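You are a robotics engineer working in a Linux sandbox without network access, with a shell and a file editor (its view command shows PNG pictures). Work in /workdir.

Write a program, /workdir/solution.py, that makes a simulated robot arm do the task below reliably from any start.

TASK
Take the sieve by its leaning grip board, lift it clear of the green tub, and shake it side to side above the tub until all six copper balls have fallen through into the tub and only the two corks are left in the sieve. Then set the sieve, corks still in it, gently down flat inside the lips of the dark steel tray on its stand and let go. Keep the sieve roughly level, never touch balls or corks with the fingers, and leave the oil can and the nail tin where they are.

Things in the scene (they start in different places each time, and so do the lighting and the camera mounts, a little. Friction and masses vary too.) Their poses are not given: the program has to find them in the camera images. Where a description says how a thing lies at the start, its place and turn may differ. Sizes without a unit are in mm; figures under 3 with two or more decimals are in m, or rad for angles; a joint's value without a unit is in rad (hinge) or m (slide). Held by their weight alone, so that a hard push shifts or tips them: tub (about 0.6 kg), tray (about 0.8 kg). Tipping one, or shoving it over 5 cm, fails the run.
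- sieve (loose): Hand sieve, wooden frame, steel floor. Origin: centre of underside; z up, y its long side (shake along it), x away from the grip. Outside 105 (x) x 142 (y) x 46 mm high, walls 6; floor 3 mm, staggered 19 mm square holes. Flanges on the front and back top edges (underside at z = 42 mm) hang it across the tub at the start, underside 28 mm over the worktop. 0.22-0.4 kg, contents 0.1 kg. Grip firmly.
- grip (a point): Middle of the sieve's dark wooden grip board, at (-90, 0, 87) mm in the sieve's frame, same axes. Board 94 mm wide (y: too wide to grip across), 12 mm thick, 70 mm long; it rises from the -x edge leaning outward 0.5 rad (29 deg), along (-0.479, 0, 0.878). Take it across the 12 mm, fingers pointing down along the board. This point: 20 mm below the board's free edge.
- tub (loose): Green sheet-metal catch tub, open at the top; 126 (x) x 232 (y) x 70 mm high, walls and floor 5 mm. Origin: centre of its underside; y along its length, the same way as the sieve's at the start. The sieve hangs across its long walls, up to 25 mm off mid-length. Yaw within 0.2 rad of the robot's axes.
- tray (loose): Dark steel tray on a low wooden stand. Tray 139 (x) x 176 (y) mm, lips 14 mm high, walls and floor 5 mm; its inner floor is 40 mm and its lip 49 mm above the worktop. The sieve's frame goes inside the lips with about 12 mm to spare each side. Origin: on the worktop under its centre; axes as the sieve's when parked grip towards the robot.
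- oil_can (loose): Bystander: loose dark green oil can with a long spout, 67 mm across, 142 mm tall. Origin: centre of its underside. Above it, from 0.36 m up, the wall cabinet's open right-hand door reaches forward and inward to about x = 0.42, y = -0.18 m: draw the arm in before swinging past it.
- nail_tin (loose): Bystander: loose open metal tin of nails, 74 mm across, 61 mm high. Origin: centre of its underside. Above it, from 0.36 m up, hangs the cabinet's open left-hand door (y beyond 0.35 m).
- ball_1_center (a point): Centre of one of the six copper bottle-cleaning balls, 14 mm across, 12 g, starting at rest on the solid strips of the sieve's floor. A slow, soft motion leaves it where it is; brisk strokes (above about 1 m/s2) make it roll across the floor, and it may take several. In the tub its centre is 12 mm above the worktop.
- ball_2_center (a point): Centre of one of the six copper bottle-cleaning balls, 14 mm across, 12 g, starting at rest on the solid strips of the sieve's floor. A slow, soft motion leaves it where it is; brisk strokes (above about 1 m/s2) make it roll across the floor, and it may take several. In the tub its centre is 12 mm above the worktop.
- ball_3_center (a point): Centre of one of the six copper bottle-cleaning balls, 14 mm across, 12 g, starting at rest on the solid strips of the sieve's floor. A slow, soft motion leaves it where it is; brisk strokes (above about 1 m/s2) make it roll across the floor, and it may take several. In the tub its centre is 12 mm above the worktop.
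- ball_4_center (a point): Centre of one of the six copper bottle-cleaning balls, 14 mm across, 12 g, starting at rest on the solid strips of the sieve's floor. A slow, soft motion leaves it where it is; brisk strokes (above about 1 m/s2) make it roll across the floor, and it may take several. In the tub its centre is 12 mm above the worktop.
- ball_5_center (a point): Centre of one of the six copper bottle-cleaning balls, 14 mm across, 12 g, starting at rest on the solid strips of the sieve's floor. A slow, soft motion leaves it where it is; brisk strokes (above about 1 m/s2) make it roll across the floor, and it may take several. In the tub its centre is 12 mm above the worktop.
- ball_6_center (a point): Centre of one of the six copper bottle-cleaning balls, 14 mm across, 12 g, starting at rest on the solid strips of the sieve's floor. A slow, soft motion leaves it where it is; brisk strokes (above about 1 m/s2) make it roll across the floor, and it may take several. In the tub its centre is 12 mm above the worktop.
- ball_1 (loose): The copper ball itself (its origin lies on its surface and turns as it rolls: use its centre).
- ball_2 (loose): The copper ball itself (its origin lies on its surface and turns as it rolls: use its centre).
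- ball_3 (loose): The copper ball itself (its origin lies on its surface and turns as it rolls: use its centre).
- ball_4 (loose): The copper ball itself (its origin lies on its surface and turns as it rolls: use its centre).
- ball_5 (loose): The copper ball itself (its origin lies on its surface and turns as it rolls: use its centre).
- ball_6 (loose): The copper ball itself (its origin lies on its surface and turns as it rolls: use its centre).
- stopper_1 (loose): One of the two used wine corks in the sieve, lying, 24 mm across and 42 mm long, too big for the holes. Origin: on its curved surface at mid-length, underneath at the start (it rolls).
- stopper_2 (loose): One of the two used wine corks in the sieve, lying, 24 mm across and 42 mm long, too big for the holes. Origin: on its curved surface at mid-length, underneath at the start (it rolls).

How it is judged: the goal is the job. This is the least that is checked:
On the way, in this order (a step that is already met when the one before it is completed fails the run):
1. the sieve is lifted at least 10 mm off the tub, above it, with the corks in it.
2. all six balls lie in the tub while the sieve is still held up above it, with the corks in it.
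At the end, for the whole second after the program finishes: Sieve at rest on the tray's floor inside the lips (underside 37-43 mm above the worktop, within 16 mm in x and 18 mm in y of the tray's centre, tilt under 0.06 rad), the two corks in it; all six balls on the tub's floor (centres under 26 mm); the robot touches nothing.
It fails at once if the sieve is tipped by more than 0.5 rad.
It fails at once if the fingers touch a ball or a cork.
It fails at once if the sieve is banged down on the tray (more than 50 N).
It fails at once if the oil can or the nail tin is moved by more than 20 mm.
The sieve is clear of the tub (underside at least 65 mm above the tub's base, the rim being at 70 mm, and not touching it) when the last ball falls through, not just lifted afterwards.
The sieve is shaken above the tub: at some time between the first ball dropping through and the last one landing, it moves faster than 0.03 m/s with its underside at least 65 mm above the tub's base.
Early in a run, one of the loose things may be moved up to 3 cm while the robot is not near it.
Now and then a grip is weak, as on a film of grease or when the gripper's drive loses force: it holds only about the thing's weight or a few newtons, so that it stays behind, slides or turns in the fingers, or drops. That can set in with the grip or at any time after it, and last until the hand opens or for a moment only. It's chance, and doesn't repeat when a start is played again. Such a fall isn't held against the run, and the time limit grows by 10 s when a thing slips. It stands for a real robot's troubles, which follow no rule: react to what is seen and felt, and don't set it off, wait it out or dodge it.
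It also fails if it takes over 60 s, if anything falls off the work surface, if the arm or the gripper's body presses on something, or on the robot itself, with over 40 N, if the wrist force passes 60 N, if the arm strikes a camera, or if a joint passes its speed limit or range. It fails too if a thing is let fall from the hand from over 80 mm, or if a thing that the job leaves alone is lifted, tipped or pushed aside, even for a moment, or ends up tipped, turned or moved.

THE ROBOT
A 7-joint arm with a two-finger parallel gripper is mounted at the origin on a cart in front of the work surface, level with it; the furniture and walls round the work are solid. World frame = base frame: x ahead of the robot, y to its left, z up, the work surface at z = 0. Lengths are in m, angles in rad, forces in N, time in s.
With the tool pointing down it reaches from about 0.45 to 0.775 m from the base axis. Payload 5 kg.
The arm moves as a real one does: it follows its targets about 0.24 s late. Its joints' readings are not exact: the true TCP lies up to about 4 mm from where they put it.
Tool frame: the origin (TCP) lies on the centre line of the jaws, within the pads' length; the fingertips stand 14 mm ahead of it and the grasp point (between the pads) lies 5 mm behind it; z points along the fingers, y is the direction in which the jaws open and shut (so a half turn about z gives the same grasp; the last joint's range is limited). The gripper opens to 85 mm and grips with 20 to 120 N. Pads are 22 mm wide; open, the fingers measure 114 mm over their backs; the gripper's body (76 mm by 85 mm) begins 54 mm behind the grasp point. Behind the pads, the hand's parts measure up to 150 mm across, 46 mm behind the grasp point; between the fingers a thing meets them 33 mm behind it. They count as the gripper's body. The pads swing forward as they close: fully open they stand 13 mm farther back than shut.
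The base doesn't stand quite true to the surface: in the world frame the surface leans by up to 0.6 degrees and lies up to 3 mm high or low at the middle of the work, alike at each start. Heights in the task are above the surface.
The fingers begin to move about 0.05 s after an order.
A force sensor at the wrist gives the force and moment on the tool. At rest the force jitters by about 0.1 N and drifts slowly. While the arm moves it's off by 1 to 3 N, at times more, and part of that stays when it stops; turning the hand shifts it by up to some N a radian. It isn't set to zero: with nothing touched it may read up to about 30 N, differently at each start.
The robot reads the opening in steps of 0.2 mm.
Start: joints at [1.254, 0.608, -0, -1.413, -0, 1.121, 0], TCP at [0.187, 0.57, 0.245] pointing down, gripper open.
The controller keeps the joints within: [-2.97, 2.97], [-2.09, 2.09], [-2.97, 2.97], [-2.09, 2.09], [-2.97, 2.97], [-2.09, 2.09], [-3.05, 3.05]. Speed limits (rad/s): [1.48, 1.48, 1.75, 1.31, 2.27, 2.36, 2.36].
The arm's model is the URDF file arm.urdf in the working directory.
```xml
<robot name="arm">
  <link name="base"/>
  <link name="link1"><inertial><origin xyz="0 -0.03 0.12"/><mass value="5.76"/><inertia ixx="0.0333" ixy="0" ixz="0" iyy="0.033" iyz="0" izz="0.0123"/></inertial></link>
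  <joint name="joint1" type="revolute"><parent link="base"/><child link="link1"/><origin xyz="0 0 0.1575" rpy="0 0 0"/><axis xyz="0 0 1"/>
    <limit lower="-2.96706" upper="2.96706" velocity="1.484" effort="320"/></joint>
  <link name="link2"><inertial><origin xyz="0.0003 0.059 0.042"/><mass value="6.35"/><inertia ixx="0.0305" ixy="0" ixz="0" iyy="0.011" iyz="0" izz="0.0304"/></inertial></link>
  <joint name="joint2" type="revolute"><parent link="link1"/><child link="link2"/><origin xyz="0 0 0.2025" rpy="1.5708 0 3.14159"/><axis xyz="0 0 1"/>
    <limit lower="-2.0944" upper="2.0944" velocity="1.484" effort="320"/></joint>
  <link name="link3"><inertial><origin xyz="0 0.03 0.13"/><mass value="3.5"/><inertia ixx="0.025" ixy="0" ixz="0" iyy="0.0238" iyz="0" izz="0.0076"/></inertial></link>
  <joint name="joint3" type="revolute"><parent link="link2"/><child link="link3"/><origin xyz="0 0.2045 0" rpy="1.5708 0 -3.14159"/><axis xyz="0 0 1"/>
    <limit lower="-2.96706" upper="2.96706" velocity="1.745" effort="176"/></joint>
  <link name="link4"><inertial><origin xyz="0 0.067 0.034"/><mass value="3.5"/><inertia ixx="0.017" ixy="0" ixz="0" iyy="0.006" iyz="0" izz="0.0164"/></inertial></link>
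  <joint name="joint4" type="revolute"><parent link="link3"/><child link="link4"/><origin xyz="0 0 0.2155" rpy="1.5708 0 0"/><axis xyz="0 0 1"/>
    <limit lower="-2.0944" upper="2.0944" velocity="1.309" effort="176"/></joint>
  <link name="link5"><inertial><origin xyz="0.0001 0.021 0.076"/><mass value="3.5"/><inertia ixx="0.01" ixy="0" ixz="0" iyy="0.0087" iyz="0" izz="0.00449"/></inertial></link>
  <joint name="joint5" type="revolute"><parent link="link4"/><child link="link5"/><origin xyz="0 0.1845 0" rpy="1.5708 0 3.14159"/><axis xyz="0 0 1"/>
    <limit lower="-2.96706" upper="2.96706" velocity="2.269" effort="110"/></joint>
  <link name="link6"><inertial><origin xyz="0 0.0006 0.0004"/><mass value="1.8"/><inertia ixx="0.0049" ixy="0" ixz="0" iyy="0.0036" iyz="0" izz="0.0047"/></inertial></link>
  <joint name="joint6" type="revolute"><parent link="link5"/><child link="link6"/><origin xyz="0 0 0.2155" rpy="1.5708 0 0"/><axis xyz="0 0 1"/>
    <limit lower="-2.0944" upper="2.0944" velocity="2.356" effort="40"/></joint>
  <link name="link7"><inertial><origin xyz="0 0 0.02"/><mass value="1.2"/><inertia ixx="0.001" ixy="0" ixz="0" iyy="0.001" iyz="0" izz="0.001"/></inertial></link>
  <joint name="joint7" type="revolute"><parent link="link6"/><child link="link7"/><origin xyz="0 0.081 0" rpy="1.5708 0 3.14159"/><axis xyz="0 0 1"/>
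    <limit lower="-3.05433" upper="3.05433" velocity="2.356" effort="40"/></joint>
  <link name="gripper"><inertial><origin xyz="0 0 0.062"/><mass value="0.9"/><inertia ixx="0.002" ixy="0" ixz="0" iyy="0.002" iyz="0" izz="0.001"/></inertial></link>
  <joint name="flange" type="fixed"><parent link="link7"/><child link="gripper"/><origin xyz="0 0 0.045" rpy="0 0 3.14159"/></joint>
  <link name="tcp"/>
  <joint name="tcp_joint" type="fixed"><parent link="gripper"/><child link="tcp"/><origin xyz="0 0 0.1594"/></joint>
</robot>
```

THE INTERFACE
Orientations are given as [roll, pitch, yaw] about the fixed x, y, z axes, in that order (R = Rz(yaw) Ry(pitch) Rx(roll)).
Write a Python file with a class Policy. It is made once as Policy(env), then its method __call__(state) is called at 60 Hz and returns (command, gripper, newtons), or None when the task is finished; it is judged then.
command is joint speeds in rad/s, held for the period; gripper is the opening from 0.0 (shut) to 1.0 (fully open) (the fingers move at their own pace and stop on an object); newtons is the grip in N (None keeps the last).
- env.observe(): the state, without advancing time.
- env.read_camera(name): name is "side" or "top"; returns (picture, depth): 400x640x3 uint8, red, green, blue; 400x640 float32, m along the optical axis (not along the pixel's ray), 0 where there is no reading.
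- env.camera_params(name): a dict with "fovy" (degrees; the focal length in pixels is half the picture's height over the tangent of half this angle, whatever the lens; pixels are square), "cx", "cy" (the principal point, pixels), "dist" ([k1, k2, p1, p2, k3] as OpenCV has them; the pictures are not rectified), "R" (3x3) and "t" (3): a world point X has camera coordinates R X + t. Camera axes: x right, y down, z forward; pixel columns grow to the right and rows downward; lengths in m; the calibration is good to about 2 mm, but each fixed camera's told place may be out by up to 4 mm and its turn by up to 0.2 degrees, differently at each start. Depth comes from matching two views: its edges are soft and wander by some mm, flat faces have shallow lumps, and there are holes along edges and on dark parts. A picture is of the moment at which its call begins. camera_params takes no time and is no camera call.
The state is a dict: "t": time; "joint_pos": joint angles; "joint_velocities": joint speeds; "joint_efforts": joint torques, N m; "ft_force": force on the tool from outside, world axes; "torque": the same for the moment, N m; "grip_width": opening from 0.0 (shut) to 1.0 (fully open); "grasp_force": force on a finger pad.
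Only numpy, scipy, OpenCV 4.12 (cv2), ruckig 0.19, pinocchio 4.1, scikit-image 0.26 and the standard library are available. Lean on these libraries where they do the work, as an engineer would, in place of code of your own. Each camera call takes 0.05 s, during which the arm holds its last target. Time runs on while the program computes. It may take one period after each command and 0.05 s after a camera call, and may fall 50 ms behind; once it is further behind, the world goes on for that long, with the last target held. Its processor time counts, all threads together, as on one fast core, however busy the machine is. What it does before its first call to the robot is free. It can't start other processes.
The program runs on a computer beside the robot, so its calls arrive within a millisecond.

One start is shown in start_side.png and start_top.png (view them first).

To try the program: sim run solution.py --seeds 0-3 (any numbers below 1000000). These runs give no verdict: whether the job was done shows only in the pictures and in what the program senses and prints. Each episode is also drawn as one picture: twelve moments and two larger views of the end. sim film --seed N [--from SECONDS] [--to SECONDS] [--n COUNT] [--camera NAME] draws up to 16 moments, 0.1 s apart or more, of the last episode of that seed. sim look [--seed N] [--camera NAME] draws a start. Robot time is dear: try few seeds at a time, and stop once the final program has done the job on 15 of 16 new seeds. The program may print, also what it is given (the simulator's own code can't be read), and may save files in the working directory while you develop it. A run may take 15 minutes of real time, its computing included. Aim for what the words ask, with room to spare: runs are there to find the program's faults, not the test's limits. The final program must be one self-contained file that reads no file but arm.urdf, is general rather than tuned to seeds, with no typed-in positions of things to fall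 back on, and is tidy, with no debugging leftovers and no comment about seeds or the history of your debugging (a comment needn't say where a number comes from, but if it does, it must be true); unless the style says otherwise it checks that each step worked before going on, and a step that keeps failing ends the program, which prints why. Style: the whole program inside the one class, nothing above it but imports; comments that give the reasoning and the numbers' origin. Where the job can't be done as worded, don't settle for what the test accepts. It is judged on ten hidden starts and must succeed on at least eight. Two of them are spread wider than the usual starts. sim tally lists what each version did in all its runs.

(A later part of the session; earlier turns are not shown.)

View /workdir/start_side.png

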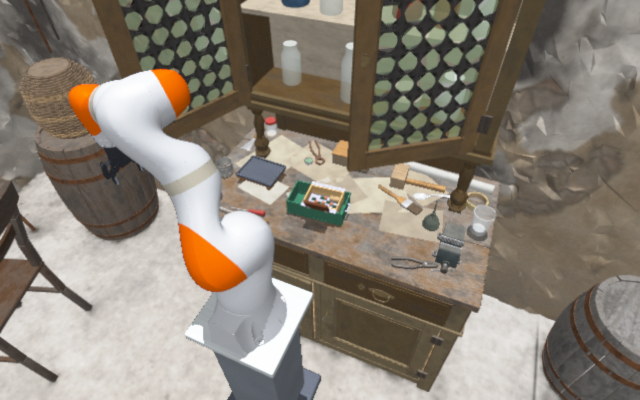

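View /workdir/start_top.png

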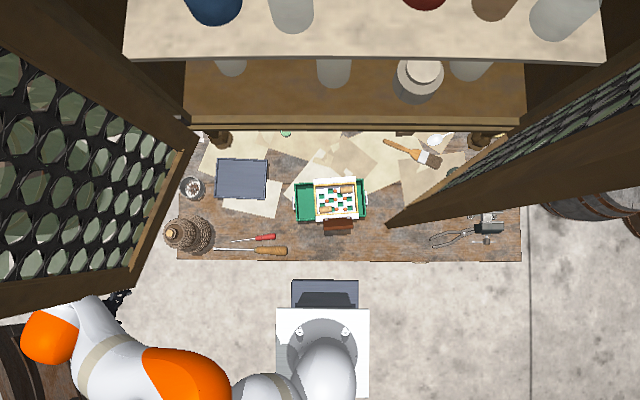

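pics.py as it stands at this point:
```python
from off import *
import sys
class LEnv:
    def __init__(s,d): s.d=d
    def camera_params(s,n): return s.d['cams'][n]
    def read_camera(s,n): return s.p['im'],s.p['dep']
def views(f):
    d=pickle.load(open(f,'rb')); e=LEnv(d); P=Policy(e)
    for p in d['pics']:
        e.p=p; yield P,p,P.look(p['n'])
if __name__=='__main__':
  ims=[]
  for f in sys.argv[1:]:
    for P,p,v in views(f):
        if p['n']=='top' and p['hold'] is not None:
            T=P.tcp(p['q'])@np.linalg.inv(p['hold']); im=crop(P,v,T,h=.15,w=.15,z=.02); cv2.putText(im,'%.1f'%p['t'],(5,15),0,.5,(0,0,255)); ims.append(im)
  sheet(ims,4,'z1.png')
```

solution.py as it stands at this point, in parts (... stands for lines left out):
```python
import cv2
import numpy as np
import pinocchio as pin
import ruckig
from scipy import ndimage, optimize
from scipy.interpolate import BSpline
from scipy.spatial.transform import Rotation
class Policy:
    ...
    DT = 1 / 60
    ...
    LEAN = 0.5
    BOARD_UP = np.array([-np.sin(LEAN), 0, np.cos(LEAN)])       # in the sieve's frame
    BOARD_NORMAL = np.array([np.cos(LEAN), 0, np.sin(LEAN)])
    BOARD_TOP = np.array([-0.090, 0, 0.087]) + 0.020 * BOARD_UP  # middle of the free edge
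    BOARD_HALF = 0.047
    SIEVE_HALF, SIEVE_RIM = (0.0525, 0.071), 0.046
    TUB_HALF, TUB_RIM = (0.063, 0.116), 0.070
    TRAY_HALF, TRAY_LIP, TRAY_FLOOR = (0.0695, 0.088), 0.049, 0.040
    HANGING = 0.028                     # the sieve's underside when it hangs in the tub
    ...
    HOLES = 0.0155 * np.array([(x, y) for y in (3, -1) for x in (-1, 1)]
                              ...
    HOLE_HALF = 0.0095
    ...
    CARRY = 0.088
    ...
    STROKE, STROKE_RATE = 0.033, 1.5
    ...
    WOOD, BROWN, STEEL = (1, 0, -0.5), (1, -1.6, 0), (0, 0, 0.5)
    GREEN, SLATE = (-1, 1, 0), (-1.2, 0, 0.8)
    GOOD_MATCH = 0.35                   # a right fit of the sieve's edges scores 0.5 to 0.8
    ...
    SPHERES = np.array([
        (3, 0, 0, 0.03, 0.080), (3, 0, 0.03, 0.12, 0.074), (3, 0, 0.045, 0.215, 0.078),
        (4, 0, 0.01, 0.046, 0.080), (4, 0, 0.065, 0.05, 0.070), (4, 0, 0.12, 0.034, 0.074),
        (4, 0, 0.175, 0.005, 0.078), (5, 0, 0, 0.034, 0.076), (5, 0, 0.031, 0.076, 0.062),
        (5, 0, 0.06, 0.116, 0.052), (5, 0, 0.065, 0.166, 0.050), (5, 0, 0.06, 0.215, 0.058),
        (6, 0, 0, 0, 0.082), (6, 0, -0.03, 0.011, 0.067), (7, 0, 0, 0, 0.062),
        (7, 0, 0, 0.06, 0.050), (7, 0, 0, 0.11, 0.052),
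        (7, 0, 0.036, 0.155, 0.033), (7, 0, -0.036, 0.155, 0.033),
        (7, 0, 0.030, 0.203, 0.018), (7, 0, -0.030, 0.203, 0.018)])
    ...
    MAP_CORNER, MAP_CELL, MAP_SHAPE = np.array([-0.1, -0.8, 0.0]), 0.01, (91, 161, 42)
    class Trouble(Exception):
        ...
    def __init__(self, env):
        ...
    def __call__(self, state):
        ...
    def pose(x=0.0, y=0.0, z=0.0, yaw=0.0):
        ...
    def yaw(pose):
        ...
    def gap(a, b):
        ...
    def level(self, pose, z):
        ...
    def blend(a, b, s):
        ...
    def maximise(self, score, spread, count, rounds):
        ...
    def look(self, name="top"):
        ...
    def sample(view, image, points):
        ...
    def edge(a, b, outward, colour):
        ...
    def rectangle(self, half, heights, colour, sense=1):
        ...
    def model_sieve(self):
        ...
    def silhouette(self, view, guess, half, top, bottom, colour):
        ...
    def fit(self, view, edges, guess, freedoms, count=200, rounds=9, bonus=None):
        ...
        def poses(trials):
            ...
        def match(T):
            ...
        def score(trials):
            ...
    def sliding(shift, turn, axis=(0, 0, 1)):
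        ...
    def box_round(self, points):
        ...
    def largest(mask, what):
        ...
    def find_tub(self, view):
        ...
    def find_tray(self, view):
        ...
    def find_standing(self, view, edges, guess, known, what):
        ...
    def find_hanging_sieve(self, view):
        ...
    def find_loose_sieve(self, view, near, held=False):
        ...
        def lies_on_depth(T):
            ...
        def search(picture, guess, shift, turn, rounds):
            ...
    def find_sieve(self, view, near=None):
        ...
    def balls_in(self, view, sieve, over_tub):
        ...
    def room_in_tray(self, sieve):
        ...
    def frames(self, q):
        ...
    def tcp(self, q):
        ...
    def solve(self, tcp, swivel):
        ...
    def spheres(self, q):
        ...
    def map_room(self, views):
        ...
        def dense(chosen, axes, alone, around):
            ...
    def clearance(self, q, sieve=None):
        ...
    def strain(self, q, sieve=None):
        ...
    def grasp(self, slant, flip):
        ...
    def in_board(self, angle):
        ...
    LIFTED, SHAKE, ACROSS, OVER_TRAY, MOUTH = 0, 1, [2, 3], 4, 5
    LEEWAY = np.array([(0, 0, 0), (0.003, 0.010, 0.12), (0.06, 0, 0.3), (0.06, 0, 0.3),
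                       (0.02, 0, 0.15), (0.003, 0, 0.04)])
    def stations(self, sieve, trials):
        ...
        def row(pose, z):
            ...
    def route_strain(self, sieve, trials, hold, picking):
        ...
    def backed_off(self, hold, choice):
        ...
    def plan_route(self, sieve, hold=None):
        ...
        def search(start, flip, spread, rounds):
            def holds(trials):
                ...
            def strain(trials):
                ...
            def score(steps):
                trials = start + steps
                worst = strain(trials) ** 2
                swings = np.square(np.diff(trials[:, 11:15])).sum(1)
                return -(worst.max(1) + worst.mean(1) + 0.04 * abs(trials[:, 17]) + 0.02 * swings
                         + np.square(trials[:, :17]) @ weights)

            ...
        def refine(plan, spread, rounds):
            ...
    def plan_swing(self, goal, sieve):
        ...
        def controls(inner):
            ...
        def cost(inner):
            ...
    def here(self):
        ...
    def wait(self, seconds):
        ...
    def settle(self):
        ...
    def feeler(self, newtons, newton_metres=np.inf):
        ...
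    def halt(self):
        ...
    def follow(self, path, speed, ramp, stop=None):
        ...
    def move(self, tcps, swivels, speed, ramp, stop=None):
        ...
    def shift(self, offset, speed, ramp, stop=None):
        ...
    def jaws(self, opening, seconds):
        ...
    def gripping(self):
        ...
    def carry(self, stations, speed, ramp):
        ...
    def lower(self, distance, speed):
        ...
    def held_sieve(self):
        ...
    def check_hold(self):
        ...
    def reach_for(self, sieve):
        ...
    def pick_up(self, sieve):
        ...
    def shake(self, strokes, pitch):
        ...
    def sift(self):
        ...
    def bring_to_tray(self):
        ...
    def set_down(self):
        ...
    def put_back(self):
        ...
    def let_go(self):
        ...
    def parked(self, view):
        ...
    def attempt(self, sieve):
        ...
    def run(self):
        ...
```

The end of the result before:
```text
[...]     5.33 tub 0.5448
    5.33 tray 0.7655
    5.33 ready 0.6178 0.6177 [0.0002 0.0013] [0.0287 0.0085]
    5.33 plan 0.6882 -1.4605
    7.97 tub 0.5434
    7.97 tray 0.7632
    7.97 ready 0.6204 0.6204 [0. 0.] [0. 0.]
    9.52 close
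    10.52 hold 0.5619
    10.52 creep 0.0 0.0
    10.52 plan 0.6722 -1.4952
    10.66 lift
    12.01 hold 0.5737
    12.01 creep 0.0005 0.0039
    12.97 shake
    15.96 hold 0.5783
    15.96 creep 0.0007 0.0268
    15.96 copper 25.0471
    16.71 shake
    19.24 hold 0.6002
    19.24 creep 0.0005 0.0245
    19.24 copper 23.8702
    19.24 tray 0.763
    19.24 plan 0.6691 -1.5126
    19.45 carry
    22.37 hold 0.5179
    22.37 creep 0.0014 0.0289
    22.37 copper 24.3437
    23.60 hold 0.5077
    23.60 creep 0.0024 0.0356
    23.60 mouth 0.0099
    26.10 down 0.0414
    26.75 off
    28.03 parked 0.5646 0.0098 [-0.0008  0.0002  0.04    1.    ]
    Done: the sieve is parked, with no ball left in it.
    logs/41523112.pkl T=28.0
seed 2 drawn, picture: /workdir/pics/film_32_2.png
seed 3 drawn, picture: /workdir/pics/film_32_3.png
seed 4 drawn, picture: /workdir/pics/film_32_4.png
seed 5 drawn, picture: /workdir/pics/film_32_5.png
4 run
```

```bash
cd /workdir; cat > ends.py <<'E'
from pics import *
ims=[]
for f in sys.argv[1:]:
    P,p,v=list(views(f))[-1]
    a=crop(P,v,p['tub'],h=.085,w=.135,z=.03,res=.0006); b=crop(P,v,p['tray'],h=.085,w=.11,z=.045,res=.0006)
    im=np.hstack([a,b]); cv2.putText(im,f[5:-4],(5,15),0,.5,(0,0,255)); ims.append(im)
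sheet(ims,2,'z1.png')
E
python3 ends.py logs/{84860679,41638200,42785020,41523112}.pkl
python3 - <<'E'
s=open('part2.py').read()
s=s.replace("""                return -(worst.max(1) + worst.mean(1) + 0.04 * abs(trials[:, 17]) + 0.02 * swings
""","""                slant = abs(trials[:, 17]) if hold is None else abs(steps[:, 17])
                return -(worst.max(1) + worst.mean(1) + 0.04 * slant + 0.02 * swings
""")
open('part2.py','w').write(s)
E
cat part[123].py > solution.py; cat solution.py wrap.py | sed "s/^FAULT = .*/FAULT = [('shake',0.7,16),('shake',1.2,12.6),('lift',0.5,14),('carry',1.0,16),('carry',1.5,13),('carry',.3,13)]/" > dev.py; sim run dev.py --seeds 6-11 | grep -v -E " (tub|tray|hold|copper) "
```

View /workdir/z1.png

```text
seed 6: ran (44.09 s, 3.16 s of it while the program computed)
  peaks (forces smoothed over 0.04 s; joint_speed as a share of its limit): {'wrist_N': 17.42, 'joint_speed': 0.7}
  printed:
    0.00 hang 0.631
    0.00 plan 0.0 -1.2797
    5.53 ready 0.6621 0.662 [0.0001 0.0013] [0.0233 0.0009]
    5.53 plan 0.0392 -1.2736
    7.90 ready 0.662 0.6619 [0. 0.] [0. 0.]
    9.53 close
    10.53 creep 0.0 0.0
    10.53 plan 0.1234 -1.2581
    10.59 lift
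    11.97 creep 0.0011 0.0552
    13.26 shake
    FAULT shake 1.2 12.6 14.475
    Trouble at 14.9 s: the sieve came loose or knocked against something while shaken.
    14.89 putback 0.6256 [0.0105 0.0762]
    19.72 off
    20.93 parked 0.0759 -0.0058 [ 0.0159 -0.0151  0.04    1.    ]
    20.93 hang 0.6654
    20.93 loose 0.664 [0.5541 0.0798 0.026 ] [ 0.0042  0.0429 -0.0578]
    20.93 plan 0.0456 -1.2756
    23.50 ready 0.6646 0.6646 [0.0001 0.0009] [0. 0.]
    25.14 close
    26.14 creep 0.0 0.0
    26.14 plan 0.0991 -1.2695
    26.21 lift
    27.59 creep 0.0006 0.0044
    28.59 shake
    31.59 creep 0.0012 0.0087
    32.11 shake
    34.66 creep 0.0009 0.0045
    34.66 plan 0.109 -1.2701
    34.77 carry
    37.04 creep 0.0011 0.0007
    38.12 creep 0.0013 0.0085
    38.12 mouth 0.0111
    40.88 down 0.0386
    41.52 off
    42.74 parked 0.6457 0.0113 [ 0.0003 -0.0006  0.04    1.    ]
    Done: the sieve is parked, with no ball left in it.
    logs/73266568.pkl T=42.7
seed 7: ran (38.34 s, 2.99 s of it while the program computed)
  peaks (forces smoothed over 0.04 s; joint_speed as a share of its limit): {'wrist_N': 7.41, 'joint_speed': 0.7}
  printed:
    0.00 hang 0.7108
    0.00 plan 0.6677 -1.197
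    5.20 ready 0.7072 0.7071 [0.     0.0002] [0.0156 0.0042]
    5.20 plan 0.403 -1.2391
    7.43 ready 0.6942 0.6942 [0. 0.] [0. 0.]
    8.98 close
    9.98 creep 0.0 0.0
    9.98 plan 0.4327 -1.2396
    10.05 lift
    11.50 creep 0.0003 0.0023
    12.43 shake
    FAULT shake 0.7 16 13.1333
    Trouble at 13.6 s: the sieve came loose or knocked against something while shaken.
    13.55 putback 0.6462 [0.0644 0.0847]
    14.44 parked 0.0833 -0.0069 [ 0.018  -0.0025  0.04    1.    ]
    14.44 hang 0.669
    14.44 loose 0.6659 [ 0.5962 -0.0334  0.0243] [-0.0225  0.0316 -0.1194]
    14.44 plan 0.3384 -1.232
    17.11 ready 0.7003 0.7003 [0. 0.] [0. 0.]
    18.73 close
    19.73 creep 0.0 0.0
    19.73 plan 0.4316 -1.2541
    19.79 lift
    21.11 creep 0.0006 0.0055
    22.16 shake
    25.12 creep 0.0004 0.0059
    25.39 shake
    27.93 creep 0.0007 0.0005
    27.93 plan 0.4994 -1.2428
    28.04 carry
    31.36 creep 0.0027 0.0164
    32.56 creep 0.0022 0.0079
    32.56 mouth 0.0116
    35.11 down 0.041
    35.76 off
    36.99 parked 0.6871 0.0117 [0.0002 0.0002 0.04   1.    ]
    Done: the sieve is parked, with no ball left in it.
    logs/45904661.pkl T=37.0
seed 8: ran (37.73 s, 3.27 s of it while the program computed)
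  peaks (forces smoothed over 0.04 s; joint_speed as a share of its limit): {'wrist_N': 6.93, 'joint_speed': 0.7}
  printed:
    0.00 hang 0.5415
    0.00 plan 0.4998 -1.2091
    4.00 ready 0.6007 0.6008 [0.0002 0.0025] [0.0154 0.0046]
    4.00 plan 0.444 -1.204
    6.58 ready 0.5973 0.5974 [0.0001 0.0014] [0. 0.]
    8.18 close
    9.18 creep 0.0 0.0
    9.18 plan 0.5079 -1.1533
    9.25 lift
    10.63 creep 0.0007 0.0034
    11.75 shake
    FAULT shake 0.7 16 12.4667
    Trouble at 12.9 s: the sieve came loose or knocked against something while shaken.
    12.87 putback 0.5539 [0.0599 0.0487]
    13.74 parked 0.073 -0.0069 [0.0182 0.0091 0.04   1.    ]
    13.74 hang 0.5572
    13.74 loose 0.5398 [0.5499 0.224  0.0268] [0.0069 0.0444 0.0946]
    13.74 plan 0.4048 -1.2351
    16.68 ready 0.6025 0.6026 [0. 0.] [0. 0.]
    18.37 close
    19.37 creep 0.0 0.0
    19.37 plan 0.3854 -1.2487
    19.48 lift
    20.90 creep 0.0011 0.0425
    21.92 shake
    24.92 creep 0.0007 0.0315
    25.48 shake
    28.02 creep 0.0006 0.0337
    28.02 plan 0.4547 -1.1994
    28.13 carry
    31.07 creep 0.0019 0.0243
    32.12 creep 0.0015 0.0269
    32.12 mouth 0.011
    34.52 down 0.0426
    35.17 off
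    36.38 parked 0.6596 0.0101 [ 0.0006 -0.0003  0.04    1.    ]
    Done: the sieve is parked, with no ball left in it.
    logs/83187199.pkl T=36.4
seed 9: ran (43.67 s, 4.45 s of it while the program computed)
  peaks (forces smoothed over 0.04 s; joint_speed as a share of its limit): {'wrist_N': 9.43, 'joint_speed': 0.7}
  printed:
    0.00 hang 0.6771
    0.00 plan 1.2341 -1.1247
    5.44 ready 0.7024 0.7024 [0.0002 0.0018] [0.0204 0.0003]
    5.44 plan 1.1772 -1.1195
    7.93 ready 0.6967 0.6968 [0.     0.0001] [0. 0.]
    9.48 close
    10.48 creep 0.0 0.0
    10.48 plan 1.2013 -1.1188
    10.72 lift
    12.07 creep 0.0009 0.0006
    13.09 shake
    16.11 creep 0.001 0.0226
    16.84 shake
    19.36 creep 0.0008 0.0243
    19.36 plan 1.0866 -1.0859
    19.69 carry
    FAULT carry 0.3 13 20.0083
    Trouble at 20.4 s: the sieve bumped into something.
    20.43 putback 0.6925 [0.0202 0.1471]
    25.18 off
    26.39 parked 0.102 -0.003 [0.0149 0.014  0.04   1.    ]
    26.39 hang 0.7139
    26.39 loose 0.7202 [ 0.6092 -0.1115  0.0237] [0.0057 0.0356 0.0871]
    26.39 plan 1.1271 -1.1226
    29.15 ready 0.7113 0.7115 [0.     0.0004] [0. 0.]
    30.72 close
    31.72 creep 0.0 0.0
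    31.72 plan 1.2122 -1.0381
    31.97 lift
    33.42 creep 0.0006 0.0085
    33.42 plan 1.2845 -1.0759
    33.72 carry
    36.77 creep 0.0017 0.0118
    37.97 creep 0.001 0.0113
    37.97 mouth 0.011
    40.43 down 0.0419
    41.08 off
    42.32 parked 0.6383 0.0107 [ 0.0002 -0.0006  0.04    1.    ]
    Done: the sieve is parked, with no ball left in it.
    logs/19435038.pkl T=42.3
seed 10: ran (13.65 s, 5.62 s of it while the program computed)
  peaks (forces smoothed over 0.04 s; joint_speed as a share of its limit): {'wrist_N': 6.24, 'joint_speed': 0.7}
  printed:
    0.00 hang 0.6258
    0.00 plan 1.1422 -1.4378
    5.83 ready 0.6237 0.6237 [0. 0.] [0.0207 0.0011]
    5.83 plan 1.6916 -1.4235
    7.19 off
    8.44 parked 0.0352 0.0077 [ 0.0032 -0.0032  0.04    1.    ]
    8.44 hang 0.6204
    8.44 loose 0.6271 [0.5027 0.1505 0.0284] [ 0.019   0.0546 -0.1415]
    8.44 plan 1.6696 -1.42
    8.44 parked 0.0665 -0.0068 [ 0.0186 -0.0022  0.04    1.    ]
    8.44 hang 0.6206
    8.44 loose 0.6284 [0.5029 0.1506 0.0285] [ 0.0196  0.0531 -0.1385]
    8.44 plan 1.6875 -1.4227
    8.44 parked 0.0342 0.0077 [ 0.003  -0.0031  0.04    1.    ]
    8.44 hang 0.6203
    8.44 loose 0.6223 [0.5035 0.1508 0.0295] [ 0.0322  0.041  -0.1374]
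    8.44 plan 1.6801 -1.4213
    8.44 parked 0.0684 -0.0076 [ 0.0186 -0.0028  0.04    1.    ]
    8.44 hang 0.6207
    8.44 loose 0.6201 [0.5023 0.1507 0.0286] [ 0.0233  0.0672 -0.1442]
    Giving up: four attempts have failed.
    logs/36811711.pkl T=8.4
seed 11: ran (30.01 s, 1.94 s of it while the program computed)
  peaks (forces smoothed over 0.04 s; joint_speed as a share of its limit): {'wrist_N': 14.28, 'joint_speed': 0.7}
  printed:
    0.00 hang 0.6922
    0.00 plan 0.5097 -1.3523
    4.16 ready 0.6653 0.6653 [0.0001 0.001 ] [0.0265 0.0018]
    4.16 plan 0.1255 -1.326
    8.99 ready 0.7385 0.7383 [0.0002 0.0011] [0. 0.]
    10.58 close
    11.58 creep 0.0 0.0
    11.58 plan 0.1217 -1.3118
    11.65 lift
    13.00 creep 0.0002 0.001
    13.90 shake
    16.95 creep 0.0004 0.0205
    17.68 shake
    20.27 creep 0.0007 0.0225
    20.27 plan 0.0 -1.3121
    20.38 carry
    FAULT carry 1.5 13 21.9
    Trouble at 22.3 s: the sieve bumped into something.
    22.32 putback 0.6007 [0.0135 0.1276]
    27.44 off
    28.66 parked 0.7022 0.0069 [ 0.0038 -0.001   0.04    1.    ]
    Done: the sieve is parked, with no ball left in it.
    logs/92990949.pkl T=28.7
seed 6 drawn, picture: /workdir/pics/film_38_6.png
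seed 7 drawn, picture: /workdir/pics/film_38_7.png
seed 8 drawn, picture: /workdir/pics/film_38_8.png
seed 9 drawn, picture: /workdir/pics/film_38_9.png
seed 10 drawn, picture: /workdir/pics/film_38_10.png
seed 11 drawn, picture: /workdir/pics/film_38_11.png
6 run
```

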